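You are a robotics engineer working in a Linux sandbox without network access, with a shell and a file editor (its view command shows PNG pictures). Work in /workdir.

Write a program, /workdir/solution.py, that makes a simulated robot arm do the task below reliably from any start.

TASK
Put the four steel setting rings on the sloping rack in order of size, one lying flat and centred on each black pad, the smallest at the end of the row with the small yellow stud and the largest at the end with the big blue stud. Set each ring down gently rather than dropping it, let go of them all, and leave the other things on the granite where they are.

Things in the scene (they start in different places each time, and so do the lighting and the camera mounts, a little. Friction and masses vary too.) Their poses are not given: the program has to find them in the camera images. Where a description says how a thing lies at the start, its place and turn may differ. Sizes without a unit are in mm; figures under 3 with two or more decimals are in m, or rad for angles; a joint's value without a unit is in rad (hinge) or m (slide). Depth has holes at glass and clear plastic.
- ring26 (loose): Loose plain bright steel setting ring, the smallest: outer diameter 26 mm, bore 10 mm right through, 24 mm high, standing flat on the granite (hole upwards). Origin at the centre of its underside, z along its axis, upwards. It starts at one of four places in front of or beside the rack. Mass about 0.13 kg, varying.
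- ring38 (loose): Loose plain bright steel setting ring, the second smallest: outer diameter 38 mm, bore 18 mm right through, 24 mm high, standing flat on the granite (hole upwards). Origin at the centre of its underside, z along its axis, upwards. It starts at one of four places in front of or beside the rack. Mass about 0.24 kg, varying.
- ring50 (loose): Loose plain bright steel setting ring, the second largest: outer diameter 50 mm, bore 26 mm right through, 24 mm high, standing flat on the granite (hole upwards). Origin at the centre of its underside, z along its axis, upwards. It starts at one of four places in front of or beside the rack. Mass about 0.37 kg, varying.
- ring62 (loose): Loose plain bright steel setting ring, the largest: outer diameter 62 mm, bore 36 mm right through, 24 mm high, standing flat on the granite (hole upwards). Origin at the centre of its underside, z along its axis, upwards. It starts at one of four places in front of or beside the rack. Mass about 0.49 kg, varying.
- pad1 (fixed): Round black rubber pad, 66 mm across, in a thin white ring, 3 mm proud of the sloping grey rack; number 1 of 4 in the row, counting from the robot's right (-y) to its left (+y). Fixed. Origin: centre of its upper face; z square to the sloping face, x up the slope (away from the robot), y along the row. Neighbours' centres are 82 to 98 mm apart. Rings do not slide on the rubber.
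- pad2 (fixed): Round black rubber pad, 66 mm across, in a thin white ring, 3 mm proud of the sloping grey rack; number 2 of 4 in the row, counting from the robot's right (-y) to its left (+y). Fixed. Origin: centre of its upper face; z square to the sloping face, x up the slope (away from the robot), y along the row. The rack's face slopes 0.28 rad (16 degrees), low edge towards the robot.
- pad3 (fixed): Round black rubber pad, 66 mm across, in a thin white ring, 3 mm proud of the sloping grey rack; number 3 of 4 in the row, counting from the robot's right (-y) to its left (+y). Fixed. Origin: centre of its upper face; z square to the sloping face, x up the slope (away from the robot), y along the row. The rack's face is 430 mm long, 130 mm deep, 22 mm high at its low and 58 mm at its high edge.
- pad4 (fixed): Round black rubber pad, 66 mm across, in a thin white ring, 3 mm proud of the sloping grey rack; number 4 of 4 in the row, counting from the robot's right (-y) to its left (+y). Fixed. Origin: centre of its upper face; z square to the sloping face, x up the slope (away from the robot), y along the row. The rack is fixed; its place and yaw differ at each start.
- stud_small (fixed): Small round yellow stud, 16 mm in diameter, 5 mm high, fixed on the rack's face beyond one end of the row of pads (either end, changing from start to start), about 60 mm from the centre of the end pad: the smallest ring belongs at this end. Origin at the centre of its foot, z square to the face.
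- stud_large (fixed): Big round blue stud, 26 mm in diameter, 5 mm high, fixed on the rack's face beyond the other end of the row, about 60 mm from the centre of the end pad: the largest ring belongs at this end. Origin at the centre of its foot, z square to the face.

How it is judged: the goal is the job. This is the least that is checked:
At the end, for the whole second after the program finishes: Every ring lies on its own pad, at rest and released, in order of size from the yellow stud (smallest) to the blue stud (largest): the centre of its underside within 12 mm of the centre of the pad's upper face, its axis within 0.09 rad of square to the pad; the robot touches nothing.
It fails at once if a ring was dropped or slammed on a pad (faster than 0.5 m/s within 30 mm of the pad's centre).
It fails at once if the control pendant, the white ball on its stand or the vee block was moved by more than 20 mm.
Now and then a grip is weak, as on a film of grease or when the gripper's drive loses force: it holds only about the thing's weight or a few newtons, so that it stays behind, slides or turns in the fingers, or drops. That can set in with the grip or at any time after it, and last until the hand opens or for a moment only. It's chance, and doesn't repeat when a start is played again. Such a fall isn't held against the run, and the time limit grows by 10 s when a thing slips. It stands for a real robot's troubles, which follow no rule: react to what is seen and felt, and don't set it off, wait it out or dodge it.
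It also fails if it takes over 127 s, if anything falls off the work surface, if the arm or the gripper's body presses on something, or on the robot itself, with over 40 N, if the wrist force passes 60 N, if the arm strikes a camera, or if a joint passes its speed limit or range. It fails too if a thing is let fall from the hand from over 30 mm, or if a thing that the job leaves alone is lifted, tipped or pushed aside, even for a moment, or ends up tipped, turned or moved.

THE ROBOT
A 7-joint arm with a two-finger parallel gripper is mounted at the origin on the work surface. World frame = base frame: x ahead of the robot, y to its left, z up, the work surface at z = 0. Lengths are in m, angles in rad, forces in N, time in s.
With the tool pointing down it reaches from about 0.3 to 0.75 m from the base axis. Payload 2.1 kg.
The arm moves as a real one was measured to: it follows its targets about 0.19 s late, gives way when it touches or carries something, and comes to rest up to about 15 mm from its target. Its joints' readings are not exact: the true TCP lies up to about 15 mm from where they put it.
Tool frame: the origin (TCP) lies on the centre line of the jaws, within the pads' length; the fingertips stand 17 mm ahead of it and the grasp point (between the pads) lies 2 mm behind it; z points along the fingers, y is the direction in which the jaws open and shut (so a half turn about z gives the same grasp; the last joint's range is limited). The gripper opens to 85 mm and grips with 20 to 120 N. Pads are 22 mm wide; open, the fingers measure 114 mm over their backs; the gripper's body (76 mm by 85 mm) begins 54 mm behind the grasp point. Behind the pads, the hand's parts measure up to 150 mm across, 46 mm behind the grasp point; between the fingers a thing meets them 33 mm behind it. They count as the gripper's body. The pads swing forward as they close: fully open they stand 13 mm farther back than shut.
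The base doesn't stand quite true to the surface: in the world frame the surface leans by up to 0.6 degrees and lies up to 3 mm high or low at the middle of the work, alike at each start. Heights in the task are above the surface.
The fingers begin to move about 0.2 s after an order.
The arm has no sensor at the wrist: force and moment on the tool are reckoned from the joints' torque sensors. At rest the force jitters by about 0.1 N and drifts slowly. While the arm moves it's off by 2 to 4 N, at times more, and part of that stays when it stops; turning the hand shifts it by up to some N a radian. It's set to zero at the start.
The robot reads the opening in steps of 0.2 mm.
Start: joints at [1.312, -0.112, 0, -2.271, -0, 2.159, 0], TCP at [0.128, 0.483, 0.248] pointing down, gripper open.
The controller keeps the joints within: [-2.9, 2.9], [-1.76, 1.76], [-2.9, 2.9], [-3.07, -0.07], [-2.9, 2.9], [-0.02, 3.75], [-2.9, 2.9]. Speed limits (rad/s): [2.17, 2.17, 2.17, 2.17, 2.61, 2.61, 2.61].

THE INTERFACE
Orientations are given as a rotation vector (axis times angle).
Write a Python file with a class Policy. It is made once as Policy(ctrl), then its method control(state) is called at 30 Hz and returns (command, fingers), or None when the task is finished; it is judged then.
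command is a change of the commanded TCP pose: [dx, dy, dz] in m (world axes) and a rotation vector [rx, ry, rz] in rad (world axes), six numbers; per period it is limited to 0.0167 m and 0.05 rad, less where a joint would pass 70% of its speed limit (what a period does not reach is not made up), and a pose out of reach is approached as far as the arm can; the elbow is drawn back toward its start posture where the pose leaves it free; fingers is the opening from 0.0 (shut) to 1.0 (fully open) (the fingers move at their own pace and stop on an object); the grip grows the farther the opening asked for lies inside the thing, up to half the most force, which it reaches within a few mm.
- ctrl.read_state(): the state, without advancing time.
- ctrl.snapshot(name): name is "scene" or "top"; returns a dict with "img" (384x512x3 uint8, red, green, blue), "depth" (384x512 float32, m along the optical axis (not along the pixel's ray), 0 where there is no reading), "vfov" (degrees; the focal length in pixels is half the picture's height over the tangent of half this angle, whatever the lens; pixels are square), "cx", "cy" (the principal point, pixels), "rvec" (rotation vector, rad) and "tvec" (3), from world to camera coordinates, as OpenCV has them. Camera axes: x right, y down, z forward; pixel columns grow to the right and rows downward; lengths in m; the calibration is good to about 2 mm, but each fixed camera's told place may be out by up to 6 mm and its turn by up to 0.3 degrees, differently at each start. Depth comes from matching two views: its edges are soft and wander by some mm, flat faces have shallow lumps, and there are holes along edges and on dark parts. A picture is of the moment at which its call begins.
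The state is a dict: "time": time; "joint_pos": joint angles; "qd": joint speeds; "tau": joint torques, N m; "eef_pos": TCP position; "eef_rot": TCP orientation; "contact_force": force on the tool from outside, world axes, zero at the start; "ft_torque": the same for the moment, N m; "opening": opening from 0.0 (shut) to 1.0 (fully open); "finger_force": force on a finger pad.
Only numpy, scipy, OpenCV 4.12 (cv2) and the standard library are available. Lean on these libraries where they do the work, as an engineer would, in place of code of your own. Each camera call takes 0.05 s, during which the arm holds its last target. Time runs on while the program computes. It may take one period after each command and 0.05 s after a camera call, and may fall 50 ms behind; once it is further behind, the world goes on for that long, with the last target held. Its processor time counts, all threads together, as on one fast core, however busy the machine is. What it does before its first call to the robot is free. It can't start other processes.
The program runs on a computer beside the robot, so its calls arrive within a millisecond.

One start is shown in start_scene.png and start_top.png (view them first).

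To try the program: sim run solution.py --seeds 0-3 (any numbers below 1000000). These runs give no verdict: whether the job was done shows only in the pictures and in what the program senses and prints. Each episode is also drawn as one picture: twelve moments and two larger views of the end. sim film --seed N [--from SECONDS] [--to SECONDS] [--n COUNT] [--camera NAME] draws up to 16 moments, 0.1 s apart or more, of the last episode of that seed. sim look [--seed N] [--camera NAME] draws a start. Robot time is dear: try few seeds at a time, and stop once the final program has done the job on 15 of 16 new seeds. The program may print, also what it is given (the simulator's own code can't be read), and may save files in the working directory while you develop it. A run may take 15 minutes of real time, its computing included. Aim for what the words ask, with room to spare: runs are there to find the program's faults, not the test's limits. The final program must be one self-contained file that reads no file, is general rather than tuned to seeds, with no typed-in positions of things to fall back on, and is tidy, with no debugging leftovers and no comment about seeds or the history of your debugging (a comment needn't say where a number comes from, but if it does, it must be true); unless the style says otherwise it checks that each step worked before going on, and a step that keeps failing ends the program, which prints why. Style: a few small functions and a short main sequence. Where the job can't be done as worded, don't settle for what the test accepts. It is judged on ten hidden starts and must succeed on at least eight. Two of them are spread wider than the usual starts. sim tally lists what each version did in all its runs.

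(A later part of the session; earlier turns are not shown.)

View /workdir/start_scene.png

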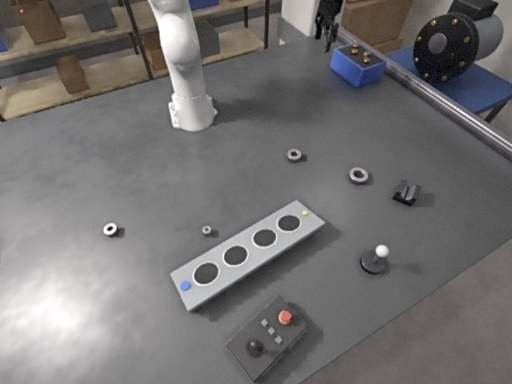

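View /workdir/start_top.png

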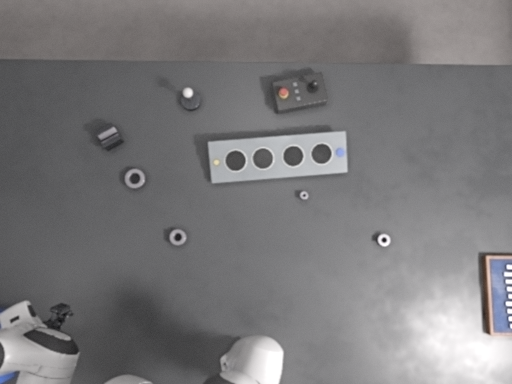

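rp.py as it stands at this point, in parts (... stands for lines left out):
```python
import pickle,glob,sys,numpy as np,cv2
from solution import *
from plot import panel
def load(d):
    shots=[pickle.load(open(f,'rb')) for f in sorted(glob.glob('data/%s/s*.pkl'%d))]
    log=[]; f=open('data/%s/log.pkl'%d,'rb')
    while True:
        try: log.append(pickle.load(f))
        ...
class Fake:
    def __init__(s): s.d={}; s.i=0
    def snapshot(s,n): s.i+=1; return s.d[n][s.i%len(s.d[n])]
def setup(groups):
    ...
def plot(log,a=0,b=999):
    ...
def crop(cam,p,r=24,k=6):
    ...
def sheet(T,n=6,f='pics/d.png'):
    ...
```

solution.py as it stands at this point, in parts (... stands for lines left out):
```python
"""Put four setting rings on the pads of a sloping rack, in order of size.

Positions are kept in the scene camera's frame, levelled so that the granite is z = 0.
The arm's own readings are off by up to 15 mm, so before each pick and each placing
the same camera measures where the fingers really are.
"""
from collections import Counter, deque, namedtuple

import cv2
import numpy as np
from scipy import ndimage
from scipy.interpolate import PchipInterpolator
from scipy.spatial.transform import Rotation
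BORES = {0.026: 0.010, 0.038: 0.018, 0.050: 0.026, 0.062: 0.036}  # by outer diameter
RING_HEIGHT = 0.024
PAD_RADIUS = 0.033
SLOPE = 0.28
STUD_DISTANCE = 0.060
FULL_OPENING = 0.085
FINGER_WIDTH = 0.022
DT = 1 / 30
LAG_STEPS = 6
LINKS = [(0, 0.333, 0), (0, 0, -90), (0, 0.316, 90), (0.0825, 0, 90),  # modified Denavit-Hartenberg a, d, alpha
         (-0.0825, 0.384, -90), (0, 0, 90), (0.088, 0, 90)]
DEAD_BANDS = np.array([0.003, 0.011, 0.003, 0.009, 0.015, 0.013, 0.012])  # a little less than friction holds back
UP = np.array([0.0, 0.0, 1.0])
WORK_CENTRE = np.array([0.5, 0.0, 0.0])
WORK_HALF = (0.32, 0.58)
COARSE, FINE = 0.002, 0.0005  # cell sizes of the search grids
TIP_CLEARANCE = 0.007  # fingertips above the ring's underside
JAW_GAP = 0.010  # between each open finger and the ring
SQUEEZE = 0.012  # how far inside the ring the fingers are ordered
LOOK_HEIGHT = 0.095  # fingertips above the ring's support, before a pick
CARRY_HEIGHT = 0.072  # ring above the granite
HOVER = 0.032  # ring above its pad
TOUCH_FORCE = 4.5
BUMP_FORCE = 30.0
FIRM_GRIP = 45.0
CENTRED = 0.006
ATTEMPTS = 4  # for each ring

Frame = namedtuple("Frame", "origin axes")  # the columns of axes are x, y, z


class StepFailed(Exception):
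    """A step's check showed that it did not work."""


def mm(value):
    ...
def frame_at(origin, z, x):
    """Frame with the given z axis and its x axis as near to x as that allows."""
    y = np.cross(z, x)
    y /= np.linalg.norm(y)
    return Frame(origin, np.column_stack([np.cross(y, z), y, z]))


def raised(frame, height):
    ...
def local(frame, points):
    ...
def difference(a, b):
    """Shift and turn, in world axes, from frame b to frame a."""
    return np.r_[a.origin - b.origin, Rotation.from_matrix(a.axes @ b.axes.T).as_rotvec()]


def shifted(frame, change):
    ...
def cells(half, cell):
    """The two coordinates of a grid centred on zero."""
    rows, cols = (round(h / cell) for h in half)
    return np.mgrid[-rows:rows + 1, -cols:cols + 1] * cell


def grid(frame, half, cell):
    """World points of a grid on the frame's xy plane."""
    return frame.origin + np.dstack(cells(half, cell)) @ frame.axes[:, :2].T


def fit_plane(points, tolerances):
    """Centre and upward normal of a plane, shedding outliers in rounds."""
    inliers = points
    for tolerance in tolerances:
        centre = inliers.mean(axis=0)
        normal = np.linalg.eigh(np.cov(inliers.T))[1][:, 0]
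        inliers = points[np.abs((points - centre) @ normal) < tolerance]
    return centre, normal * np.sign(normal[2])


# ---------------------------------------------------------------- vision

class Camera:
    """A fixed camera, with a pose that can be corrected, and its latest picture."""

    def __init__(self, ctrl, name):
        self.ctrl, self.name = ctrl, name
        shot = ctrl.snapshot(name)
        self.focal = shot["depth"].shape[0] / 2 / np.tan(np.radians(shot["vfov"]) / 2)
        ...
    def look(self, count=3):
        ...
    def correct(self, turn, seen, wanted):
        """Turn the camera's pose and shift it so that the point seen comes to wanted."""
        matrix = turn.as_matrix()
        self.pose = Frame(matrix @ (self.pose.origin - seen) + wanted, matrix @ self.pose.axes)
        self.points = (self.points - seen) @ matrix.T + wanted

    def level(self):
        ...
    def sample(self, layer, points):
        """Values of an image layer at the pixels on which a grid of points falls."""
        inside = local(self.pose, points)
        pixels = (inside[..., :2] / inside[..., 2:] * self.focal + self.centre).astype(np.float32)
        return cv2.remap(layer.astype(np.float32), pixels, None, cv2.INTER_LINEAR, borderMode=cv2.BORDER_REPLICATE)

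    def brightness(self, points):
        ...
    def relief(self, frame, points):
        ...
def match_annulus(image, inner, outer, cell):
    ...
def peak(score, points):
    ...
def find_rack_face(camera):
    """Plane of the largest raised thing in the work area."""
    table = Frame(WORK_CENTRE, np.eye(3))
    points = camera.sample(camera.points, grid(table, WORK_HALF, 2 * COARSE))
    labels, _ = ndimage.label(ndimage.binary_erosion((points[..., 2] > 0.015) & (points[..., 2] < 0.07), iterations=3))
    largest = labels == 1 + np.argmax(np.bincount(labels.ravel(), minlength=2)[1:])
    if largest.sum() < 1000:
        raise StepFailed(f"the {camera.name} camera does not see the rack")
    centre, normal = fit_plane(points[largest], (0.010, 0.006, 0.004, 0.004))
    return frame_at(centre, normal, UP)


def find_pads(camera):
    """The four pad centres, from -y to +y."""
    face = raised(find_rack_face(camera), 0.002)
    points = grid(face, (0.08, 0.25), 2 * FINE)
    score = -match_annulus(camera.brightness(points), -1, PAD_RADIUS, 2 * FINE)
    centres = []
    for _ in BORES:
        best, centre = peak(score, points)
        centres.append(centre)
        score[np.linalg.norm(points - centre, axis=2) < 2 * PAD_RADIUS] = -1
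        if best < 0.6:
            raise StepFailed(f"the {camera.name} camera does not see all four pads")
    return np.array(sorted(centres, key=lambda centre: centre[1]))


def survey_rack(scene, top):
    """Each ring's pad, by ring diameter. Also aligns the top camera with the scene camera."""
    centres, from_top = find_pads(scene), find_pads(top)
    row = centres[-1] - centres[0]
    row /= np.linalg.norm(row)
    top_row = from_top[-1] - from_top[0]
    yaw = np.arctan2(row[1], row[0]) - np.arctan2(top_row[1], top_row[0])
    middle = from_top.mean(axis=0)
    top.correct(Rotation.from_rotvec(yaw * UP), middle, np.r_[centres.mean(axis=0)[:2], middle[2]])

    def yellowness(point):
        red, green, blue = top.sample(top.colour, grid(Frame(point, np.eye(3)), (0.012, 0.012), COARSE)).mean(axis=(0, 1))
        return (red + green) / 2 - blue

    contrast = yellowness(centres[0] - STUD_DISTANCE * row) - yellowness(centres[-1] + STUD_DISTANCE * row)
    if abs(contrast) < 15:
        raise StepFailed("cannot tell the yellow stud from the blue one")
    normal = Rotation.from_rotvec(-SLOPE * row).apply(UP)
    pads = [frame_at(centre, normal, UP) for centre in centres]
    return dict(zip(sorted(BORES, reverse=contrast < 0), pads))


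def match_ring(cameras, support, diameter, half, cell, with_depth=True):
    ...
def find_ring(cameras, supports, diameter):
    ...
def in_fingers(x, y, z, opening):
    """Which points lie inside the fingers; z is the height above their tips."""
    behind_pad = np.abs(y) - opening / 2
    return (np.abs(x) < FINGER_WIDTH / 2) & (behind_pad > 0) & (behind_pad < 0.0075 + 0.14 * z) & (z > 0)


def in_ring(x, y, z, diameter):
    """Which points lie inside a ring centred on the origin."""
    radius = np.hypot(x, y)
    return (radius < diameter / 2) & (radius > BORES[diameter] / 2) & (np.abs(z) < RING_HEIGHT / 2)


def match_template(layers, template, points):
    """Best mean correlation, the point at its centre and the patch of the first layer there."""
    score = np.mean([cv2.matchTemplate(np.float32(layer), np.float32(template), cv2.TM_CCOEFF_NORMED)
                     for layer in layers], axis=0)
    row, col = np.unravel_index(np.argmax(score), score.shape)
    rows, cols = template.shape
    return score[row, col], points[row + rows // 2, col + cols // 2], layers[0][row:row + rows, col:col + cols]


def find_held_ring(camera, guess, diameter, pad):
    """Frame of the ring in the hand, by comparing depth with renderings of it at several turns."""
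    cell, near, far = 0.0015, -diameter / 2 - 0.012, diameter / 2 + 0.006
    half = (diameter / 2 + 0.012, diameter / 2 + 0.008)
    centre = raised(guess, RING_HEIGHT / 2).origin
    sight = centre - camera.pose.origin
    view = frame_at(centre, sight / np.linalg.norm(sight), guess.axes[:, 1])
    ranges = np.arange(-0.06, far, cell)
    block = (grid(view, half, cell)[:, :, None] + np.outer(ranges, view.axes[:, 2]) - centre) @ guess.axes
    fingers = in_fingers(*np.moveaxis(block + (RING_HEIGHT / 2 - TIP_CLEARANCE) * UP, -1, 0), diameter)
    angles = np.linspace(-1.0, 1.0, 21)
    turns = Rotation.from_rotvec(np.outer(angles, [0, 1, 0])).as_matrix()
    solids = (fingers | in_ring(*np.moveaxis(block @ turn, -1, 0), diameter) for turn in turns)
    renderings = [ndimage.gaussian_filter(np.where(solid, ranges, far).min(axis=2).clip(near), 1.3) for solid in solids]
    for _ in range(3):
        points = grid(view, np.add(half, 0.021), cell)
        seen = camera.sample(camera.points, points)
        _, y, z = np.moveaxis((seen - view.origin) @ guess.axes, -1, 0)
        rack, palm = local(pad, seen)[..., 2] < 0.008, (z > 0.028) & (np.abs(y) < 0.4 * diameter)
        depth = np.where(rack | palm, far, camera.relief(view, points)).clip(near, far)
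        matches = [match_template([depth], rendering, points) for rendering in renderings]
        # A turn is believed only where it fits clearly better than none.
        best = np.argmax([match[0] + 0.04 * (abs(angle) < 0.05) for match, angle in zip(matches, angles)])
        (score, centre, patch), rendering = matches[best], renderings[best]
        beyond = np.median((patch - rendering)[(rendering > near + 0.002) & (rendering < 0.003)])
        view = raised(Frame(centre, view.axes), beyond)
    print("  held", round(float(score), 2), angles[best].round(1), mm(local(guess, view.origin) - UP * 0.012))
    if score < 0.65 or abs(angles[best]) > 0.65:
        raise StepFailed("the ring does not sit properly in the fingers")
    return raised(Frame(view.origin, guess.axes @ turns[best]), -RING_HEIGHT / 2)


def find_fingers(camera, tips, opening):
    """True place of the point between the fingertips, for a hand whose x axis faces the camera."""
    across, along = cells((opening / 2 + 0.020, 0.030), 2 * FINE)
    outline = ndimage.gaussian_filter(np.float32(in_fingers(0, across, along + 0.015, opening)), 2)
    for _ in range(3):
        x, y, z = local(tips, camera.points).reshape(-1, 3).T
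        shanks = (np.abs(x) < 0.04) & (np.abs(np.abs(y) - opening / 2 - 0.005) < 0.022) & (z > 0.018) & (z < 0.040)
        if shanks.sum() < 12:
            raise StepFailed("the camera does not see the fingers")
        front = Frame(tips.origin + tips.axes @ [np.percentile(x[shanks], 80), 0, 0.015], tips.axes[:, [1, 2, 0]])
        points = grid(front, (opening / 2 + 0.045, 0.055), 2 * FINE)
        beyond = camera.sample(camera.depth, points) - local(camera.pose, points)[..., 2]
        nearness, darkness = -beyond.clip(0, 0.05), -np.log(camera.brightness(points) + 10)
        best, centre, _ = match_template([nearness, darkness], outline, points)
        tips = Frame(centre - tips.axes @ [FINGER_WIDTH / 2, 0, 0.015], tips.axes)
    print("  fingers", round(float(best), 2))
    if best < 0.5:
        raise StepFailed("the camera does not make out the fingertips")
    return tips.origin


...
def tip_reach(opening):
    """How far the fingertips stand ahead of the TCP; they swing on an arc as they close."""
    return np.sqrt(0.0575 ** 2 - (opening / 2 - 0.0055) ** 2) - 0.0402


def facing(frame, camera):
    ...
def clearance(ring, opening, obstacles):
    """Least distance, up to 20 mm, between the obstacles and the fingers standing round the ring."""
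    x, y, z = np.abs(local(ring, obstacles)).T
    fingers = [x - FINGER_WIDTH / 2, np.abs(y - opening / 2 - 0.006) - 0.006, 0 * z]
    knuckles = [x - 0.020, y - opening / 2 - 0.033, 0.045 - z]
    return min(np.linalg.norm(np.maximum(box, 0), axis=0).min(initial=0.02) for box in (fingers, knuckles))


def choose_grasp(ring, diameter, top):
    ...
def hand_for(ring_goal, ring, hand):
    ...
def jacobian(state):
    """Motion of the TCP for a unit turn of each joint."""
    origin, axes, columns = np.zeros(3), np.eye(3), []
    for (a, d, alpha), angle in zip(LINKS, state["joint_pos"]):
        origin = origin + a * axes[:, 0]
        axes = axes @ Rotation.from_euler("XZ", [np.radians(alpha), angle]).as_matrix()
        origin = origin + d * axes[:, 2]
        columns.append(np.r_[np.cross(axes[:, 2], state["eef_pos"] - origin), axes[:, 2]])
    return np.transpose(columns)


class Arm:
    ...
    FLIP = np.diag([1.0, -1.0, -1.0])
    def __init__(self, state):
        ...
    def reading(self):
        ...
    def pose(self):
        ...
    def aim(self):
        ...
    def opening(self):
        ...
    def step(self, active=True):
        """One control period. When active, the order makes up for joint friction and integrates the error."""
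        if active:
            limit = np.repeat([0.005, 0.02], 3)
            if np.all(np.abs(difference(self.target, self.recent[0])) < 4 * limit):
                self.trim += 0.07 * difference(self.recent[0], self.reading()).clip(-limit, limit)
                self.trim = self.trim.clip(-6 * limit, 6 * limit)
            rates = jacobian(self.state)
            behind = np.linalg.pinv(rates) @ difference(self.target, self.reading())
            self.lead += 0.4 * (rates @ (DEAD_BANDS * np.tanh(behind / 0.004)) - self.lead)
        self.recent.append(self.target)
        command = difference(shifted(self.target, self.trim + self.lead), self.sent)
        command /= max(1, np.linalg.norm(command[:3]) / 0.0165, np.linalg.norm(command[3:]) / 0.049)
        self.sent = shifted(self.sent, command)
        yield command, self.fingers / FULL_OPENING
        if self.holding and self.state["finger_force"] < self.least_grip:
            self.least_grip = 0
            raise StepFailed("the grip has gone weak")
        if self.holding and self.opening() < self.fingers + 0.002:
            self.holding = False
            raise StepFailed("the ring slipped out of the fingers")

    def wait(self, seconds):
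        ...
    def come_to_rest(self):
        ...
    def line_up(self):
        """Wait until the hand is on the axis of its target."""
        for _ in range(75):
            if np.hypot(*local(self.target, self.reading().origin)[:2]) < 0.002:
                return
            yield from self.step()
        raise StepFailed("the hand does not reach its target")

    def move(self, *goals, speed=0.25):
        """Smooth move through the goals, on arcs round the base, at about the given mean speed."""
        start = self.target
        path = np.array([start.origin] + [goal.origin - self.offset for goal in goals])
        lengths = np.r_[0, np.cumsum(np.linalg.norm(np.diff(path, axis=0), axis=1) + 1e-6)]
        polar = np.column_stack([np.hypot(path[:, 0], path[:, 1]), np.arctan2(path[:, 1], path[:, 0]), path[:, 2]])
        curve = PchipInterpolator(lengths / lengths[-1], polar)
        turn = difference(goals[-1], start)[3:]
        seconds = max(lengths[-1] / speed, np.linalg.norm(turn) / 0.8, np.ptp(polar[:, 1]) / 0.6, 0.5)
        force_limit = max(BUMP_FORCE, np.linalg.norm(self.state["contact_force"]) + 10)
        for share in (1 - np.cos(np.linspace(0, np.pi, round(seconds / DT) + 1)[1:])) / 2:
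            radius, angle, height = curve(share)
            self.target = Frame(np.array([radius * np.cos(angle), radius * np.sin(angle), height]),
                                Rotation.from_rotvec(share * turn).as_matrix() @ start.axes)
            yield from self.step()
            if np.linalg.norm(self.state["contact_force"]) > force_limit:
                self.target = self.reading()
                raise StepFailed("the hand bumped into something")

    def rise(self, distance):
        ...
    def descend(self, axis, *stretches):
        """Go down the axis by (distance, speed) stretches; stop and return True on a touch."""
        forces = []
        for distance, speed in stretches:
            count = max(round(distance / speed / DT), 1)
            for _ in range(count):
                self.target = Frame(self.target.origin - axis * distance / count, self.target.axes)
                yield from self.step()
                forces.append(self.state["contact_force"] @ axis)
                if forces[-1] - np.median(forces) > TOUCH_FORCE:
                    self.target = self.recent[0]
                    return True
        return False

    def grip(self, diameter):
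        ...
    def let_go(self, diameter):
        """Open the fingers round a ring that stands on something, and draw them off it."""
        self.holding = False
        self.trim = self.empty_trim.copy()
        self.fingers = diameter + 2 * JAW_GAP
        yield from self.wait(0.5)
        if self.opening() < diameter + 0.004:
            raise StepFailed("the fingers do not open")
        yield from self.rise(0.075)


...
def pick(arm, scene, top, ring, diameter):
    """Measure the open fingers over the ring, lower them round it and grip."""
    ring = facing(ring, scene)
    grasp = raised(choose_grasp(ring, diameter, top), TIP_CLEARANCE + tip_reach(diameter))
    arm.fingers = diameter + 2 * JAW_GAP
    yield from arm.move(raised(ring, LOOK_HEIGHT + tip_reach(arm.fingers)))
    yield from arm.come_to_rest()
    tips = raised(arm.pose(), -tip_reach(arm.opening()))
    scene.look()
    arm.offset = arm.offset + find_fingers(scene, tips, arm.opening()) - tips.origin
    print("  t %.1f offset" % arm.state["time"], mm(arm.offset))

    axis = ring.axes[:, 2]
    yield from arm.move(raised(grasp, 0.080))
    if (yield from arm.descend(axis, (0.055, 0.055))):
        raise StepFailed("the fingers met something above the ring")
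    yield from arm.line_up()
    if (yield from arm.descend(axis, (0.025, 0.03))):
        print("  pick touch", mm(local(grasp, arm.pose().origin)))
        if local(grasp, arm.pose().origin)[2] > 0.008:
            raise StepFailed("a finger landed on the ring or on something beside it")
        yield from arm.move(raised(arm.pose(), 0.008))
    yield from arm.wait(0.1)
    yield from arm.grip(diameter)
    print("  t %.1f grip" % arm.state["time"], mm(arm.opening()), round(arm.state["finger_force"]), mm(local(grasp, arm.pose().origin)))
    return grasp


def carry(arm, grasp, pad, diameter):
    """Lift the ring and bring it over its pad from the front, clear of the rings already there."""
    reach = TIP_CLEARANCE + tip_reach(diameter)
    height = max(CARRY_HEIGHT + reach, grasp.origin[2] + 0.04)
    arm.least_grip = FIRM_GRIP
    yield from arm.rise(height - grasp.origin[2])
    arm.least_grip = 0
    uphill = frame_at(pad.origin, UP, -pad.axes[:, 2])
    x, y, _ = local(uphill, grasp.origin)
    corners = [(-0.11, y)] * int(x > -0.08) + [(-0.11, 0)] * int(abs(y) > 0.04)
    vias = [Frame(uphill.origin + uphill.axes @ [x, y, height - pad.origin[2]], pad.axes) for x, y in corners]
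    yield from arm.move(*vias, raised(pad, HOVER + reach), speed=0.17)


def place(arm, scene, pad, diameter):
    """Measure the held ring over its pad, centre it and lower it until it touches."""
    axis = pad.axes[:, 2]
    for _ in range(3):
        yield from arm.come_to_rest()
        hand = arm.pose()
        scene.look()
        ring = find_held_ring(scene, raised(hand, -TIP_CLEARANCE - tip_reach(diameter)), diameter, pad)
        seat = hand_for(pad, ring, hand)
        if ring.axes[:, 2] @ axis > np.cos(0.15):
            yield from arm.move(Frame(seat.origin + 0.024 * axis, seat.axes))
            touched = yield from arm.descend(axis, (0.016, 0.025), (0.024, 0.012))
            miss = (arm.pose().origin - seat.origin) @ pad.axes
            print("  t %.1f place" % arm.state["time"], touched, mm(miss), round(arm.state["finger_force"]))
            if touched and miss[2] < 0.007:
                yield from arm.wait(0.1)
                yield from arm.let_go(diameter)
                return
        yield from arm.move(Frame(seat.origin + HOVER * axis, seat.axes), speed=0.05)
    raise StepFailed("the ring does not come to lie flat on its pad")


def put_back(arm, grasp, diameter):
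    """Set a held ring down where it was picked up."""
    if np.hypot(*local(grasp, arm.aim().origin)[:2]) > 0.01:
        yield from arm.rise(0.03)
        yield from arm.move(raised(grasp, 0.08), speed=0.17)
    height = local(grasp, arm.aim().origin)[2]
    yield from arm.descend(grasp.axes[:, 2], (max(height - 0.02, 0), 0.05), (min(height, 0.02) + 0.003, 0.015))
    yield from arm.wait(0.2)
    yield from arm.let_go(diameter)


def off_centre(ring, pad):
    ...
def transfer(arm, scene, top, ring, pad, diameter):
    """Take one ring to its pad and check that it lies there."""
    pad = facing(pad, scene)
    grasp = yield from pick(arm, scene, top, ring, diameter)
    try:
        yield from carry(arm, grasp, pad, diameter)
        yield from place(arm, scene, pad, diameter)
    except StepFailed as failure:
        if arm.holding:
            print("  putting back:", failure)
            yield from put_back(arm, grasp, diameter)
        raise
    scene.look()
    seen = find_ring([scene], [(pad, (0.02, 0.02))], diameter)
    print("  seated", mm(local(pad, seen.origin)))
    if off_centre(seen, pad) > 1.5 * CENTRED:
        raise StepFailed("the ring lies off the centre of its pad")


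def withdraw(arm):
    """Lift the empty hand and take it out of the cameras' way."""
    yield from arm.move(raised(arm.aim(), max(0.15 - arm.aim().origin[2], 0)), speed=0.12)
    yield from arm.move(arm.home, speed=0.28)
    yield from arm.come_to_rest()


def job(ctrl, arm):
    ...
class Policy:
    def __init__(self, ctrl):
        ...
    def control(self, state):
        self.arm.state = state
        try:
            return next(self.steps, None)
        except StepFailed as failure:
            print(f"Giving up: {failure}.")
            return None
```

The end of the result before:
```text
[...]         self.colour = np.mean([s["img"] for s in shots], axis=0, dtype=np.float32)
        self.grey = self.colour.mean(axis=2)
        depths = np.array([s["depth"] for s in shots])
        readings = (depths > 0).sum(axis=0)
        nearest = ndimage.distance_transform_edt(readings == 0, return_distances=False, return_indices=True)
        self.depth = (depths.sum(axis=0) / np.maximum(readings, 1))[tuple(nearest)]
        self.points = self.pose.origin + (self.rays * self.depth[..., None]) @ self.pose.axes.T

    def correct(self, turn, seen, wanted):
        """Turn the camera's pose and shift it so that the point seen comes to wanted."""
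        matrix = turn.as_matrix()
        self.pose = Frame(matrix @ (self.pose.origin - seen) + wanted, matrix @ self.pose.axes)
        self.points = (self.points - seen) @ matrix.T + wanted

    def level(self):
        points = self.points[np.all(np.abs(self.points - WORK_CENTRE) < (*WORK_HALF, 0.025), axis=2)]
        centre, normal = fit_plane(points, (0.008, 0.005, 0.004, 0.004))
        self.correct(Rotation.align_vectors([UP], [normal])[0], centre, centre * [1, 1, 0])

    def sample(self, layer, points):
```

```bash
cd /workdir; cp solution.py old.py; cat > solution.py <<'E'
"""Put four setting rings on the pads of a sloping rack, in order of size.

Places are kept in the scene camera's frame, levelled so that the granite is z = 0. The arm's
readings are off by up to 15 mm, so the same camera measures the fingers before each pick and
the held ring before each placing. After a fault the arm withdraws and looks at everything anew.
"""
from collections import Counter, deque, namedtuple

import cv2
import numpy as np
from scipy import ndimage
from scipy.interpolate import PchipInterpolator
from scipy.spatial.transform import Rotation

# The things
BORES = {0.026: 0.010, 0.038: 0.018, 0.050: 0.026, 0.062: 0.036}  # by outer diameter
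RING_HEIGHT = 0.024
PAD_RADIUS, PAD_HEIGHT = 0.033, 0.003
RACK_HALF = (0.065, 0.215)
SLOPE = 0.28
STUD_DISTANCE = 0.060

# The robot
DT = 1 / 30
LAG_STEPS = 6
FULL_OPENING = 0.085
FINGER_WIDTH = 0.022
LINKS = [(0, 0.333, 0), (0, 0, -90), (0, 0.316, 90), (0.0825, 0, 90),
         (-0.0825, 0.384, -90), (0, 0, 90), (0.088, 0, 90)]  # modified Denavit-Hartenberg a, d, alpha
DEAD_BANDS = np.array([0.003, 0.011, 0.003, 0.009, 0.015, 0.013, 0.012])  # most of what friction holds a joint back

# The method
TIP_CLEARANCE = 0.007  # fingertips above the gripped ring's underside
JAW_GAP = 0.010  # between each open finger and the ring
SQUEEZE = 0.012  # how far inside the ring the fingers are ordered
LOOK_HEIGHT = 0.095  # of the fingertips, while they are measured
CARRY_HEIGHT = 0.072  # of the ring above the granite
HOVER = 0.032  # of the ring above its pad, while it is measured
TOUCH_FORCE, BUMP_FORCE, FIRM_GRIP = 4.5, 30.0, 45.0
CENTRED = 0.006
ATTEMPTS = 4  # for each ring
COARSE, MEDIUM, FINE = 0.002, 0.001, 0.0005  # cell sizes of the search grids

Frame = namedtuple("Frame", "origin axes")  # the columns of axes are x, y, z
UP = np.array([0.0, 0.0, 1.0])
WORK_AREA, WORK_HALF = Frame(np.array([0.5, 0.0, 0.0]), np.eye(3)), (0.32, 0.58)


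class StepFailed(Exception):
    """A check showed that a step did not work."""


# ---------------------------------------------------------------- geometry

def frame_at(origin, z, x):
    """Frame with the given z axis and its x axis as near to x as that allows."""
    y = np.cross(z, x)
    y /= np.linalg.norm(y)
    return Frame(origin, np.column_stack([np.cross(y, z), y, z]))


def raised(frame, height):
    return Frame(frame.origin + height * frame.axes[:, 2], frame.axes)


def turned(frame, axis, angle):
    """The frame turned about one of its own axes."""
    return Frame(frame.origin, frame.axes @ Rotation.from_euler(axis, angle).as_matrix())


def difference(a, b):
    """Shift and turn, in world axes, from frame b to frame a."""
    return np.r_[a.origin - b.origin, Rotation.from_matrix(a.axes @ b.axes.T).as_rotvec()]


def shifted(frame, change):
    return Frame(frame.origin + change[:3], Rotation.from_rotvec(change[3:]).as_matrix() @ frame.axes)


def local(frame, points):
    """The x, y and z of world points in the frame."""
    return np.moveaxis((points - frame.origin) @ frame.axes, -1, 0)


def cells(half, cell):
    """The two coordinates of a grid centred on zero."""
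    rows, cols = (round(h / cell) for h in half)
    return np.mgrid[-rows:rows + 1, -cols:cols + 1] * cell


def grid(frame, half, cell):
    """World points of a grid on the frame's xy plane."""
    return frame.origin + np.dstack(cells(half, cell)) @ frame.axes[:, :2].T


def fit_plane(points):
    """Centre and upward normal of a plane, shedding outliers in rounds."""
    inliers = points
    for tolerance in (0.008, 0.005, 0.004, 0.004):
        centre = inliers.mean(axis=0)
        normal = np.linalg.eigh(np.cov(inliers.T))[1][:, 0]
        inliers = points[np.abs((points - centre) @ normal) < tolerance]
    return centre, normal * np.sign(normal[2])


def tip_reach(opening):
    """How far the fingertips stand ahead of the TCP; they swing on an arc as they close."""
    return np.sqrt(0.0575 ** 2 - (opening / 2 - 0.0055) ** 2) - 0.0402


def ring_reach(diameter):
    """How far the underside of a gripped ring lies ahead of the TCP."""
    return tip_reach(diameter) + TIP_CLEARANCE


def in_fingers(x, y, z, opening):
    """Which points lie inside the fingers; z is the height above their tips."""
    behind_pad = np.abs(y) - opening / 2
    return (np.abs(x) < FINGER_WIDTH / 2) & (behind_pad > 0) & (behind_pad < 0.0075 + 0.14 * z) & (z > 0)


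def in_ring(x, y, z, diameter):
    """Which points lie inside a ring centred on the origin."""
    radius = np.hypot(x, y)
    return (radius < diameter / 2) & (radius > BORES[diameter] / 2) & (np.abs(z) < RING_HEIGHT / 2)


# ---------------------------------------------------------------- vision

class Camera:
    """A fixed camera, with a pose that can be corrected, and its latest picture."""

    def __init__(self, ctrl, name):
        self.ctrl, self.name = ctrl, name
        shot = ctrl.snapshot(name)
        self.focal = shot["depth"].shape[0] / 2 / np.tan(np.radians(shot["vfov"]) / 2)
        self.centre = np.array([shot["cx"], shot["cy"]])
        axes = Rotation.from_rotvec(shot["rvec"]).as_matrix().T
        self.pose = Frame(-axes @ shot["tvec"], axes)
        v, u = np.indices(shot["depth"].shape)
        self.rays = np.dstack([(np.dstack([u, v]) - self.centre) / self.focal, np.ones(u.shape)])
        self.look()
        self.level()

    def look(self):
        """Average three pictures and fill the depth holes from the nearest reading."""
        shots = [self.ctrl.snapshot(self.name) for _ in range(3)]
        self.colour = np.mean([shot["img"] for shot in shots], axis=0, dtype=np.float32)
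        self.grey = self.colour.mean(axis=2)
        depths = np.array([shot["depth"] for shot in shots])
        readings = (depths > 0).sum(axis=0)
        nearest = ndimage.distance_transform_edt(readings == 0, return_distances=False, return_indices=True)
        self.depth = (depths.sum(axis=0) / np.maximum(readings, 1))[tuple(nearest)]
        self.points = self.pose.origin + (self.rays * self.depth[..., None]) @ self.pose.axes.T

    def correct(self, turn, seen, wanted):
        """Turn the camera's pose and shift it so that the point seen comes to wanted."""
        matrix = turn.as_matrix()
        self.pose = Frame(matrix @ (self.pose.origin - seen) + wanted, matrix @ self.pose.axes)
        self.points = (self.points - seen) @ matrix.T + wanted

    def level(self):
        granite = np.all(np.abs(self.points - WORK_AREA.origin) < (*WORK_HALF, 0.025), axis=2)
        centre, normal = fit_plane(self.points[granite])
        self.correct(Rotation.align_vectors([UP], [normal])[0], centre, centre * [1, 1, 0])

    def sample(self, layer, points):
        """Values of an image layer at the pixels on which a grid of points falls."""
        x, y, z = local(self.pose, points)
        pixels = np.float32(np.dstack([x / z, y / z]) * self.focal + self.centre)
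        return cv2.remap(np.float32(layer), pixels, None, cv2.INTER_LINEAR, borderMode=cv2.BORDER_REPLICATE)

    def brightness(self, points):
        return self.sample(self.grey, points)

    def relief(self, frame, points):
        """Height over the frame's xy plane of what is seen towards a grid of points on that plane."""
        return local(frame, self.pose.origin)[2] * (1 - self.sample(self.depth, points) / local(self.pose, points)[2])

    def facing(self, frame):
        """The frame turned about its z axis so that its x axis points to the camera."""
        return frame_at(frame.origin, frame.axes[:, 2], self.pose.origin - frame.origin)


def peak(score, points):
    index = np.unravel_index(np.argmax(score), score.shape)
    return score[index], points[index]


def match_annulus(image, inner, outer, cell):
    """Correlation, at every cell, of the image with a bright annulus in a round dark window."""
    reach = outer + 0.006
    radius = np.hypot(*cells((reach, reach), cell))
    window = (radius <= reach) / np.sum(radius <= reach)
    template = ndimage.gaussian_filter(np.float64((radius >= inner) & (radius < outer)), 0.0015 / cell)
    template -= np.sum(template * window)
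    image = np.float64(image) - image.mean()
    variance = cv2.filter2D(image ** 2, -1, window) - cv2.filter2D(image, -1, window) ** 2
    scale = np.sqrt((np.maximum(variance, 0) + 4) * np.sum(template ** 2 * window))
    return cv2.filter2D(image, -1, template * window) / scale


def match_template(layers, template, points):
    """Best mean correlation, the point at its centre and the patch of the first layer there."""
    score = np.mean([cv2.matchTemplate(np.float32(layer), np.float32(template), cv2.TM_CCOEFF_NORMED)
                     for layer in layers], axis=0)
    row, col = np.unravel_index(np.argmax(score), score.shape)
    rows, cols = template.shape
    return score[row, col], points[row + rows // 2, col + cols // 2], layers[0][row:row + rows, col:col + cols]


def find_rack_face(camera):
    """Plane of the largest raised patch that slopes as the rack does."""
    cell = 0.004
    points = camera.sample(camera.points, grid(WORK_AREA, WORK_HALF, cell))
    height = points[..., 2]
    slope = ndimage.gaussian_gradient_magnitude(height, 2) / cell
    labels, _ = ndimage.label((height > 0.015) & (height < 0.07) & (np.abs(slope - np.tan(SLOPE)) < 0.15))
    largest = labels == 1 + np.argmax(np.bincount(labels.ravel(), minlength=2)[1:])
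    if largest.sum() * cell ** 2 < 0.012:
        raise StepFailed(f"the {camera.name} camera does not see the rack")
    return frame_at(*fit_plane(points[largest]), UP)


def find_pads(camera):
    """The four pad centres, from -y to +y."""
    points = grid(raised(find_rack_face(camera), PAD_HEIGHT / 2), (0.08, 0.25), MEDIUM)
    score = -match_annulus(camera.brightness(points), 0, PAD_RADIUS, MEDIUM)
    centres = []
    for _ in BORES:
        best, centre = peak(score, points)
        if best < 0.6:
            raise StepFailed(f"the {camera.name} camera does not see all four pads")
        centres.append(centre)
        score[np.linalg.norm(points - centre, axis=2) < 2 * PAD_RADIUS] = -1
    return np.array(sorted(centres, key=lambda centre: centre[1]))


def yellowness(camera, point):
    patch = camera.sample(camera.colour, grid(Frame(point, np.eye(3)), (0.012, 0.012), COARSE))
    return patch.mean(axis=(0, 1)) @ [0.5, 0.5, -1]


def survey_rack(scene, top):
    """Each ring's pad, by ring diameter. Also aligns the top camera with the scene camera."""
    centres, from_top = find_pads(scene), find_pads(top)
    row, top_row = centres[-1] - centres[0], from_top[-1] - from_top[0]
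    yaw = np.arctan2(row[1], row[0]) - np.arctan2(top_row[1], top_row[0])
    middle = from_top.mean(axis=0)
    top.correct(Rotation.from_euler("z", yaw), middle, np.r_[centres.mean(axis=0)[:2], middle[2]])
    row /= np.linalg.norm(row)
    contrast = yellowness(top, centres[0] - STUD_DISTANCE * row) - yellowness(top, centres[-1] + STUD_DISTANCE * row)
    if abs(contrast) < 8:
        raise StepFailed("the yellow stud cannot be told from the blue one")
    normal = Rotation.from_rotvec(-SLOPE * row).apply(UP)
    return dict(zip(sorted(BORES, reverse=bool(contrast < 0)), (frame_at(centre, normal, UP) for centre in centres)))


def resting_places(pads):
    """(Plane, half size, handicap) of where a ring may lie: the granite, the rack, or across its low edge."""
    rack = Frame(np.mean([pad.origin for pad in pads.values()], axis=0), pads[min(pads)].axes)
    edge = Frame(rack.origin - rack.axes @ [RACK_HALF[0], 0, PAD_HEIGHT], rack.axes)
    leaning = [(turned(edge, "y", SLOPE - tilt), (0.035, RACK_HALF[1]), 0.1) for tilt in (0, 0.4, 0.5, 0.6, 0.7)]
    return [(WORK_AREA, WORK_HALF, 0), (rack, RACK_HALF, 0), *leaning]


def match_ring(cameras, plane, diameter, half, cell):
    """Score, by brightness and height, and frame of the best match for a ring lying on the plane."""
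    face = raised(plane, RING_HEIGHT)
    border = diameter / 2 + 0.008
    points = grid(face, np.add(half, border), cell)
    layers = [camera.brightness(points) for camera in cameras]
    layers += [1000 * camera.relief(face, points).clip(-RING_HEIGHT, 0) for camera in cameras]
    score = np.mean([match_annulus(layer, BORES[diameter] / 2, diameter / 2, cell) for layer in layers], axis=0)
    inside = (slice(round(border / cell), -round(border / cell)),) * 2
    best, centre = peak(score[inside], points[inside])
    return best, raised(Frame(centre, plane.axes), -RING_HEIGHT)


def find_ring(cameras, places, diameter, least_score=0.52):
    """Frame at the underside of the ring, or None if it is not seen in any of the places."""
    found = None
    for plane, half, handicap in places:
        score, ring = match_ring(cameras, plane, diameter, half, COARSE)
        if score - handicap > least_score:
            least_score, found = score - handicap, ring
    return found and match_ring(cameras, found, diameter, (0.003, 0.003), FINE)[1]


def bore_shows(top, ring, diameter):
    """Whether the ring's middle is darker than its face, as it is not when it lies on its side."""
    half = (diameter / 2, diameter / 2)
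    radius = np.hypot(*cells(half, MEDIUM))
    grey = top.brightness(grid(raised(ring, RING_HEIGHT), half, MEDIUM))
    face = np.abs(radius - (diameter + BORES[diameter]) / 4) < 0.002
    return grey[radius < 0.35 * BORES[diameter]].mean() < 0.92 * grey[face].mean()


def find_fingertips(camera, guess, opening):
    """The point between the fingertips, for an empty hand whose x axis points to the camera."""
    middle = 0.015  # of the outline, above the tips
    across, along = cells((opening / 2 + 0.020, 0.030), MEDIUM)
    outline = ndimage.gaussian_filter(np.float32(in_fingers(0, across, along + middle, opening)), 2)
    for _ in range(3):
        x, y, z = local(guess, camera.points)
        shanks = (np.abs(x) < 0.04) & (np.abs(np.abs(y) - opening / 2 - 0.005) < 0.022) & (z > 0.018) & (z < 0.040)
        if shanks.sum() < 12:
            raise StepFailed("the camera does not see the fingers")
        front = Frame(guess.origin + guess.axes @ [np.percentile(x[shanks], 80), 0, middle], guess.axes[:, [1, 2, 0]])
        points = grid(front, (opening / 2 + 0.045, 0.055), MEDIUM)
        nearness = (local(camera.pose, points)[2] - camera.sample(camera.depth, points)).clip(-0.05, 0)
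        darkness = -np.log(camera.brightness(points) + 10)
        score, centre, _ = match_template([nearness, darkness], outline, points)
        guess = Frame(centre - guess.axes @ [FINGER_WIDTH / 2, 0, middle], guess.axes)
    if score < 0.5:
        raise StepFailed("the camera does not make out the fingertips")
    return guess.origin


def render_held_ring(view, hand_axes, diameter, angles, cell, near, far):
    """Depth pictures, along the view's z axis, of fingers and ring, turned by each angle about the jaws' axis."""
    ranges = np.arange(-0.06, far, cell)
    block = grid(view, (diameter / 2 + 0.012, diameter / 2 + 0.008), cell)[:, :, None] + np.outer(ranges, view.axes[:, 2])
    centre = Frame(view.origin, hand_axes)
    fingers = in_fingers(*local(raised(centre, TIP_CLEARANCE - RING_HEIGHT / 2), block), diameter)
    solids = (fingers | in_ring(*local(turned(centre, "y", angle), block), diameter) for angle in angles)
    return [ndimage.gaussian_filter(np.where(solid, ranges, far).min(axis=2).clip(near), 1.3) for solid in solids]


def find_held_ring(camera, hand, diameter, pad):
    """Frame at the underside of the ring in the hand, where it may have slid or turned."""
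    cell, near, far = 0.0015, -diameter / 2 - 0.012, diameter / 2 + 0.006
    centre = raised(hand, RING_HEIGHT / 2 - ring_reach(diameter)).origin
    sight = centre - camera.pose.origin
    view = frame_at(centre, sight / np.linalg.norm(sight), hand.axes[:, 1])
    angles = np.arange(-10, 11) / 10
    renderings = render_held_ring(view, hand.axes, diameter, angles, cell, near, far)
    for _ in range(3):
        points = grid(view, (diameter / 2 + 0.033, diameter / 2 + 0.029), cell)
        seen = camera.sample(camera.points, points)
        _, y, z = local(Frame(view.origin, hand.axes), seen)
        rack, palm = local(pad, seen)[2] < 0.008, (z > 0.028) & (np.abs(y) < 0.4 * diameter)
        depth = np.where(rack | palm, far, camera.relief(view, points)).clip(near, far)
        matches = [match_template([depth], rendering, points) for rendering in renderings]
        best = np.argmax([match[0] for match in matches] + 0.04 * (angles == 0))  # a turn must fit clearly better
        (score, centre, patch), rendering = matches[best], renderings[best]
        beyond = np.median((patch - rendering)[(rendering > near + 0.002) & (rendering < 0.003)])
        view = raised(Frame(centre, view.axes), beyond)
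    if score < 0.65 or abs(angles[best]) > 0.65:
        raise StepFailed("the ring does not sit properly in the fingers")
    return raised(turned(Frame(view.origin, hand.axes), "y", angles[best]), -RING_HEIGHT / 2)


def clearance(ring, opening, obstacles):
    """Least distance, up to 20 mm, between the obstacles and the fingers standing round the ring."""
    x, y, z = np.abs(local(ring, obstacles))
    fingers = [x - FINGER_WIDTH / 2, np.abs(y - opening / 2 - 0.006) - 0.006, 0 * z]
    knuckles = [x - 0.020, y - opening / 2 - 0.033, 0.045 - z]
    return min(np.linalg.norm(np.maximum(box, 0), axis=0).min(initial=0.02) for box in (fingers, knuckles))


def choose_grasp(top, ring, diameter):
    """Hand pose on the ring, turned from the ring's x axis as little as keeps the fingers clear."""
    x, y, z = local(ring, top.points)
    distance = np.hypot(x, y)
    obstacles = top.points[(distance > diameter / 2 + 0.007) & (distance < 0.11) & (z > 0.010) & (z < 0.15)]
    outward = frame_at(ring.origin, ring.axes[:, 2], ring.origin * [1, 1, 0])

    def merit(grasp):
        return clearance(grasp, diameter + 2 * JAW_GAP, obstacles) + 0.003 * grasp.axes[:, 0] @ ring.axes[:, 0]

    best = max((turned(outward, "z", angle) for angle in np.linspace(-1.8, 1.8, 73)), key=merit)
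    return raised(best, ring_reach(diameter))


# ---------------------------------------------------------------- motion

def jacobian(state):
    """Motion of the TCP for a unit turn of each joint."""
    origin, axes, columns = np.zeros(3), np.eye(3), []
    for (a, d, alpha), angle in zip(LINKS, state["joint_pos"]):
        origin = origin + a * axes[:, 0]
        axes = axes @ Rotation.from_euler("XZ", [np.radians(alpha), angle]).as_matrix()
        origin = origin + d * axes[:, 2]
        columns.append(np.r_[np.cross(axes[:, 2], state["eef_pos"] - origin), axes[:, 2]])
    return np.transpose(columns)


class Arm:
    """Moves the hand, yielding one order per period. Poses are at the TCP, z pointing back from the fingers."""

    def __init__(self, state):
        self.state = state
        self.offset = np.zeros(3)  # true TCP less the arm's reading
        self.home = self.target = self.sent = self.reading()
        self.recent = deque([self.target] * LAG_STEPS, maxlen=LAG_STEPS)
        self.lead, self.trim, self.empty_trim = np.zeros((3, 6))
        self.fingers = FULL_OPENING
        self.holding = False
        self.least_grip = 0

    def reading(self):
        return turned(Frame(self.state["eef_pos"], Rotation.from_rotvec(self.state["eef_rot"]).as_matrix()), "x", np.pi)

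    def pose(self):
        reading = self.reading()
        return Frame(reading.origin + self.offset, reading.axes)

    def aim(self):
        return Frame(self.target.origin + self.offset, self.target.axes)

    def opening(self):
        return self.state["opening"] * FULL_OPENING

    def compensate(self):
        """Lead each joint by its friction and, at low speed, integrate the error that is left."""
        rates = jacobian(self.state)
        behind = np.linalg.pinv(rates) @ difference(self.target, self.reading())
        self.lead = 0.6 * self.lead + 0.4 * rates @ (DEAD_BANDS * np.tanh(behind / 0.004))
        limit = np.repeat([0.005, 0.02], 3)
        if np.all(np.abs(difference(self.target, self.recent[0])) < 4 * limit):
            error = difference(self.recent[0], self.reading()).clip(-limit, limit)
            self.trim = (self.trim + 0.07 * error).clip(-6 * limit, 6 * limit)

    def check_grip(self):
        if self.holding and self.state["finger_force"] < self.least_grip:
            self.least_grip = 0
            raise StepFailed("the grip has gone weak")
        if self.holding and self.opening() < self.fingers + 0.002:
            self.holding = False
            raise StepFailed("the ring slipped out of the fingers")

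    def step(self, active=True):
        if active:
            self.compensate()
        self.recent.append(self.target)
        command = difference(shifted(self.target, self.trim + self.lead), self.sent)
        command /= max(1, np.linalg.norm(command[:3]) / 0.0165, np.linalg.norm(command[3:]) / 0.049)
        self.sent = shifted(self.sent, command)
        yield command, self.fingers / FULL_OPENING
        self.check_grip()

    def wait(self, seconds):
        for _ in range(round(seconds / DT)):
            yield from self.step(active=False)

    def come_to_rest(self):
        yield from self.wait(0.2)
        for _ in range(30):
            if np.linalg.norm(jacobian(self.state)[:3] @ self.state["qd"]) > 0.005:
                yield from self.wait(DT)

    def line_up(self):
        """Wait until the hand is on the axis of its target."""
        for _ in range(75):
            if np.hypot(*local(self.target, self.reading().origin)[:2]) < 0.002:
                return
            yield from self.step()
        raise StepFailed("the hand does not reach its target")

    def move(self, *goals, speed=0.25):
        """Smooth move through the goals, on arcs round the base, at about the given mean speed."""
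        start = self.target
        path = np.array([start.origin] + [goal.origin - self.offset for goal in goals])
        lengths = np.r_[0, np.cumsum(np.linalg.norm(np.diff(path, axis=0), axis=1) + 1e-6)]
        polar = np.column_stack([np.hypot(path[:, 0], path[:, 1]), np.arctan2(path[:, 1], path[:, 0]), path[:, 2]])
        curve = PchipInterpolator(lengths / lengths[-1], polar)
        turn = difference(goals[-1], start)[3:]
        seconds = max(lengths[-1] / speed, np.linalg.norm(turn) / 0.8, np.ptp(polar[:, 1]) / 0.6, 0.5)
        force_limit = max(BUMP_FORCE, np.linalg.norm(self.state["contact_force"]) + 10)
        for share in (1 - np.cos(np.linspace(0, np.pi, round(seconds / DT) + 1)[1:])) / 2:
            radius, angle, height = curve(share)
            self.target = Frame(np.array([radius * np.cos(angle), radius * np.sin(angle), height]),
                                Rotation.from_rotvec(share * turn).as_matrix() @ start.axes)
            yield from self.step()
            if np.linalg.norm(self.state["contact_force"]) > force_limit:
                self.target = self.reading()
                raise StepFailed("the hand bumped into something")

    def rise(self, distance, speed=0.06):
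        yield from self.move(raised(self.aim(), distance), speed=speed)

    def descend(self, axis, *stretches):
        """Go down the axis by (distance, speed) stretches; stop and return True on a touch."""
        forces = []
        for distance, speed in stretches:
            count = max(round(distance / speed / DT), 1)
            for _ in range(count):
                self.target = Frame(self.target.origin - axis * distance / count, self.target.axes)
                yield from self.step()
                forces.append(self.state["contact_force"] @ axis)
                if forces[-1] - np.median(forces) > TOUCH_FORCE:
                    self.target = self.recent[0]
                    return True
        return False

    def grip(self, diameter):
        yield from self.wait(0.1)
        self.empty_trim = self.trim
        self.fingers = diameter - SQUEEZE
        yield from self.wait(0.6)
        gripped = self.opening()
        if abs(gripped - diameter) > 0.005:
            yield from self.let_go(diameter)
            raise StepFailed(f"the fingers closed to {1000 * gripped:.0f} mm")
        self.holding = True

    def lift(self, distance):
        """Rise with the ring, stopping if the grip goes weak."""
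        self.least_grip = FIRM_GRIP
        yield from self.rise(distance)
        self.least_grip = 0

    def let_go(self, diameter):
        """Open the fingers round a ring that stands on something, and draw them off it."""
        yield from self.wait(0.1)
        self.holding = False
        self.trim = self.empty_trim
        self.fingers = diameter + 2 * JAW_GAP
        yield from self.wait(0.5)
        if self.opening() < diameter + 0.004:
            raise StepFailed("the fingers do not open")
        yield from self.rise(0.075)


# ---------------------------------------------------------------- the job

def measure_fingers(arm, scene, ring):
    """Show the camera the open fingers above the ring, and correct the arm's offset."""
    tips = raised(ring, LOOK_HEIGHT)
    x, _, z = local(tips, scene.pose.origin)
    tips = turned(tips, "y", min(np.arctan2(x, z) - 0.55, 0))  # lean away if the wrist would hide them
    yield from arm.move(raised(tips, tip_reach(arm.fingers)))
    yield from arm.come_to_rest()
    tips = raised(arm.pose(), -tip_reach(arm.opening()))
    scene.look()
    arm.offset = arm.offset + find_fingertips(scene, tips, arm.opening()) - tips.origin


def pick(arm, grasp, diameter):
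    """Lower the open fingers round the ring and grip it."""
    axis = grasp.axes[:, 2]
    yield from arm.move(raised(grasp, 0.080))
    if (yield from arm.descend(axis, (0.055, 0.055))):
        raise StepFailed("the fingers met something above the ring")
    yield from arm.line_up()
    if (yield from arm.descend(axis, (0.025, 0.03))):
        if local(grasp, arm.pose().origin)[2] > 0.008:
            raise StepFailed("a finger landed on the ring or on something beside it")
        yield from arm.rise(TIP_CLEARANCE)
    yield from arm.grip(diameter)


def carry(arm, grasp, pad, diameter):
    """Lift the ring and bring it over its pad from the front, clear of the rings already there."""
    height = max(CARRY_HEIGHT + ring_reach(diameter), grasp.origin[2] + 0.04)
    yield from arm.lift(height - grasp.origin[2])
    uphill = frame_at(np.r_[pad.origin[:2], height], UP, -pad.axes[:, 2])
    x, y, _ = local(uphill, grasp.origin)
    corners = [(-0.11, y, 0)] if x > -0.08 else []
    if abs(y) > 0.04:
        corners.append((-0.11, 0, 0))
    vias = [Frame(uphill.origin + uphill.axes @ corner, pad.axes) for corner in corners]
    yield from arm.move(*vias, raised(pad, HOVER + ring_reach(diameter)), speed=0.17)


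def place(arm, scene, pad, diameter):
    """Measure the held ring over its pad, square and centre it, lower it until it touches and let go."""
    axis = pad.axes[:, 2]
    for _ in range(3):
        yield from arm.come_to_rest()
        hand = arm.pose()
        scene.look()
        ring = find_held_ring(scene, hand, diameter, pad)
        seat = Frame(pad.origin + pad.axes @ local(ring, hand.origin), pad.axes @ ring.axes.T @ hand.axes)
        if ring.axes[:, 2] @ axis > np.cos(0.15):
            yield from arm.move(Frame(seat.origin + 0.024 * axis, seat.axes))
            touched = yield from arm.descend(axis, (0.016, 0.025), (0.024, 0.012))
            if touched and (arm.pose().origin - seat.origin) @ axis < 0.007:
                yield from arm.let_go(diameter)
                return
        yield from arm.move(Frame(seat.origin + HOVER * axis, seat.axes), speed=0.05)
    raise StepFailed("the ring does not come to lie flat on its pad")


def put_back(arm, grasp, diameter):
    """Set a held ring down where it was picked up."""
    if np.hypot(*local(grasp, arm.aim().origin)[:2]) > 0.01:
        yield from arm.rise(0.03)
        yield from arm.move(raised(grasp, 0.08), speed=0.17)
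    height = local(grasp, arm.aim().origin)[2]
    yield from arm.descend(grasp.axes[:, 2], (max(height - 0.02, 0), 0.05), (min(height, 0.02) + 0.003, 0.015))
    yield from arm.let_go(diameter)


def off_centre(ring, pad):
    return np.linalg.norm(ring.origin - pad.origin) if ring else np.inf


def transfer(arm, scene, top, ring, pad, diameter):
    """Take one ring to its pad and check that it lies there."""
    if ring is None:
        raise StepFailed("it is not seen lying with its hole upwards")
    ring, pad = scene.facing(ring), scene.facing(pad)
    grasp = choose_grasp(top, ring, diameter)
    arm.fingers = diameter + 2 * JAW_GAP
    yield from measure_fingers(arm, scene, ring)
    yield from pick(arm, grasp, diameter)
    try:
        yield from carry(arm, grasp, pad, diameter)
        yield from place(arm, scene, pad, diameter)
    except StepFailed:
        if arm.holding:
            yield from put_back(arm, grasp, diameter)
        raise
    scene.look()  # one slanting view, in the hand's shadow: a rough check only
    if off_centre(find_ring([scene], [(pad, (0.02, 0.02), 0)], diameter, least_score=0.4), pad) > 0.010:
        raise StepFailed("it is not seen at the centre of its pad")


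def withdraw(arm):
    """Lift the empty hand and take it out of the cameras' way."""
    yield from arm.rise(max(0.15 - arm.aim().origin[2], 0), speed=0.12)
    yield from arm.move(arm.home, speed=0.28)
    yield from arm.come_to_rest()


def job(ctrl, arm):
    scene, top = Camera(ctrl, "scene"), Camera(ctrl, "top")
    pads = survey_rack(scene, top)
    attempts = Counter()
    while True:
        rings = {d: find_ring([scene, top], resting_places(pads), d) for d in pads}
        to_do = [d for d in pads if off_centre(rings[d], pads[d]) > CENTRED or not bore_shows(top, rings[d], d)]
        if not to_do:
            break
        for d in sorted(to_do, key=lambda d: rings[d] is None):
            attempts[d] += 1
            try:
                if attempts[d] > ATTEMPTS:
                    raise StepFailed(f"it is not on its pad after {ATTEMPTS} attempts")
                yield from transfer(arm, scene, top, rings[d], pads[d], d)
            except StepFailed as failure:
                message = f"the {1000 * d:.0f} mm ring, at {arm.state['time']:.0f} s: {failure}"
                if arm.holding or attempts[d] > ATTEMPTS:
                    raise StepFailed(message) from failure
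                print(f"Fault with {message}.")
                break
        yield from withdraw(arm)
        scene.look()
        top.look()
    print("Done. Off centre by", ", ".join(f"{1000 * off_centre(rings[d], pads[d]):.1f}" for d in BORES), "mm.")


class Policy:
    def __init__(self, ctrl):
        self.arm = Arm(ctrl.read_state())
        self.steps = job(ctrl, self.arm)

    def control(self, state):
        self.arm.state = state
        try:
            return next(self.steps, None)
        except StepFailed as failure:
            print(f"Giving up: {failure}.")
            return None
E
cat > t19.py <<'E'
import os,time,solution as S,old as O,numpy as np
from rp import load,Fake
mm=O.mm
for r in sorted(os.listdir('data')):
  if not os.path.isdir('data/'+r) or r in('r1','r203839','r247623'): continue
  log,G=load(r); W=[]
  for M in (S,O):
    c=Fake(); c.d={g[0]:g[2] for g in G[:2]}; sc,top=M.Camera(c,'scene'),M.Camera(c,'top'); W.append((c,sc,top,M.survey_rack(sc,top)))
  c,sc,top,pads=W[0]; ce=S.find_pads(sc); row=(ce[-1]-ce[0]); row/=np.linalg.norm(row)
  con=S.yellowness(top,ce[0]-.06*row)-S.yellowness(top,ce[-1]+.06*row)
  t=time.process_time(); R={d:S.find_ring([sc,top],S.resting_places(pads),d) for d in pads}; t=time.process_time()-t
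  Ro={d:O.match_ring([sc2 for sc2 in W[1][1:3]],O.match_ring(W[1][1:3],S.WORK_AREA,d,S.WORK_HALF,.002)[1],d,(.004,.004),.0005,False)[1] for d in pads}
  print(r,'pad diff',max(mm(np.linalg.norm(pads[d].origin-W[1][3][d].origin)) for d in pads),'padz',mm(ce[:,2].mean()),mm(S.find_pads(top)[:,2].mean()),'stud',round(con),'ring diff',[float(mm(np.linalg.norm(R[d].origin-Ro[d].origin))) for d in pads],round(t,2),end=' held ')
  for n,st,sh,_ in G[2:]:
    if st['finger_force']>20 and n=='scene':
      c.d[n]=sh; sc.look(); d=min(S.BORES,key=lambda d:abs(d-.002-st['opening']*.085)); a=S.Arm(st); a.offset=[l[2] for l in log if l[0]['time']<=st['time']][-1]
      print(mm(S.local(S.raised(a.pose(),-S.ring_reach(d)),S.find_held_ring(sc,a.pose(),d,pads[d]).origin)),end='')
  print()
  if r.startswith('stage'):
    c.d={g[0]:g[2] for g in G}; sc.look(); top.look()
    for d in pads: f=S.find_ring([sc,top],S.resting_places(pads),d); print('   ',d,f and (mm(f.origin),np.arccos(f.axes[2,2]).round(2),S.bore_shows(top,f,d)))
E
sed -i 's/^from solution import \*/from old import */' rp.py; OMP_NUM_THREADS=1 python3 t19.py; awk 'length>120' solution.py
```

```text
r194775 pad diff 0.7 padz 43.1 42.5 stud 62 ring diff [0.5, 0.0, 0.5, 1.1] 1.27 held [ 1. -3.  1.][-1.8  1.5  0.4][-1.6  1.5 -1.4][ 2.6 -9.   0.1]
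r210077 pad diff 1.1 padz 42.9 42.6 stud 60 ring diff [1.6, 1.4, 1.4, 0.5] 1.26 held [-1.1  1.5 -1.2][-0.4 -0.  -0.4][-1.3  1.5 -1.2][ 1.2 -7.5 -1. ]
r218342 pad diff 1.0 padz 42.8 42.2 stud -57 ring diff [1.4, 0.7, 0.0, 0.5] 1.25 held [ 3.   3.  -1.3][-1.3  1.5 -1.2][-4.8 -9.   5.7][ 0.8 -3.   0.7]
r224500 pad diff 0.9 padz 43.1 42.4 stud 58 ring diff [0.0, 0.5, 0.5, 0.7] 1.22 held [-0.5  0.  -0.6][ 0.5 -0.  -1.6][ 1.  -6.  -1.1]
r229959 pad diff 0.9 padz 43.4 42.6 stud -54 ring diff [1.4, 0.5, 0.0, 1.0] 1.26 held 
r233996 pad diff 1.2 padz 43.2 42.0 stud -63 ring diff [1.1, 1.0, 1.1, 0.5] 1.25 held [ 3.   1.5 -1.1][-1.5 -0.  -1.7][-5.6 -6.   2.8][-0.3 -0.  -0.3]
r237112 pad diff 0.9 padz 42.8 42.8 stud 67 ring diff [0.0, 0.5, 0.0, 0.7] 1.27 held [ 1.1 -4.5 -1. ][0.1 1.5 0.1][ 1.4 -6.   1. ][-1.7 -1.5 -1.2]
r247787 pad diff 0.6 padz 42.7 42.8 stud -60 ring diff [1.5, 0.7, 0.0, 0.0] 1.3 held [ 2.1  1.5 -2.2][-1.2 -3.   0.9][-0.8 -0.   1.4][ 0.5 -1.5  0.5]
r254286 pad diff 0.7 padz 42.7 42.4 stud 68 ring diff [0.0, 0.7, 0.5, 1.1] 1.32 held [-0.5  1.5 -0.6][ 1.5  1.5 -0.6][-3.2  0.  -3.2][-0.4 -7.5 -0.4]
r257859 pad diff 0.6 padz 42.8 42.4 stud -62 ring diff [0.5, 0.5, 1.1, 1.1] 1.24 held [ 1.5  1.5 -7.1][ 0.5 -0.  -1.7][-5.3 -4.5  1. ][-1.7 -0.  -1.6]
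stageA pad diff 1.3 padz 42.9 43.1 stud -65 ring diff [1.4, 0.5, 0.0, 0.5] 1.21 held 
    0.062 (array([ 518.3, -181.8,   22.1]), np.float64(0.0), np.True_)
    0.05 (array([ 486.5, -195.5,    0. ]), np.float64(0.0), np.True_)
    0.038 (array([493. ,  18.5,   0. ]), np.float64(0.0), np.True_)
    0.026 (array([564. ,  83.5,   0. ]), np.float64(0.0), np.False_)
stageB pad diff 0.7 padz 42.9 42.9 stud 52 ring diff [0.0, 0.5, 1.0, 0.5] 1.19 held 
    0.026 (array([480.5, 481. ,   0. ]), np.float64(0.0), np.True_)
    0.038 None
    0.05 (array([572.4, -12.3,  11.6]), np.float64(0.5), np.True_)
    0.062 (array([424.5, -98. ,   0. ]), np.float64(0.0), np.True_)
    block = grid(view, (diameter / 2 + 0.012, diameter / 2 + 0.008), cell)[:, :, None] + np.outer(ranges, view.axes[:, 2])
```

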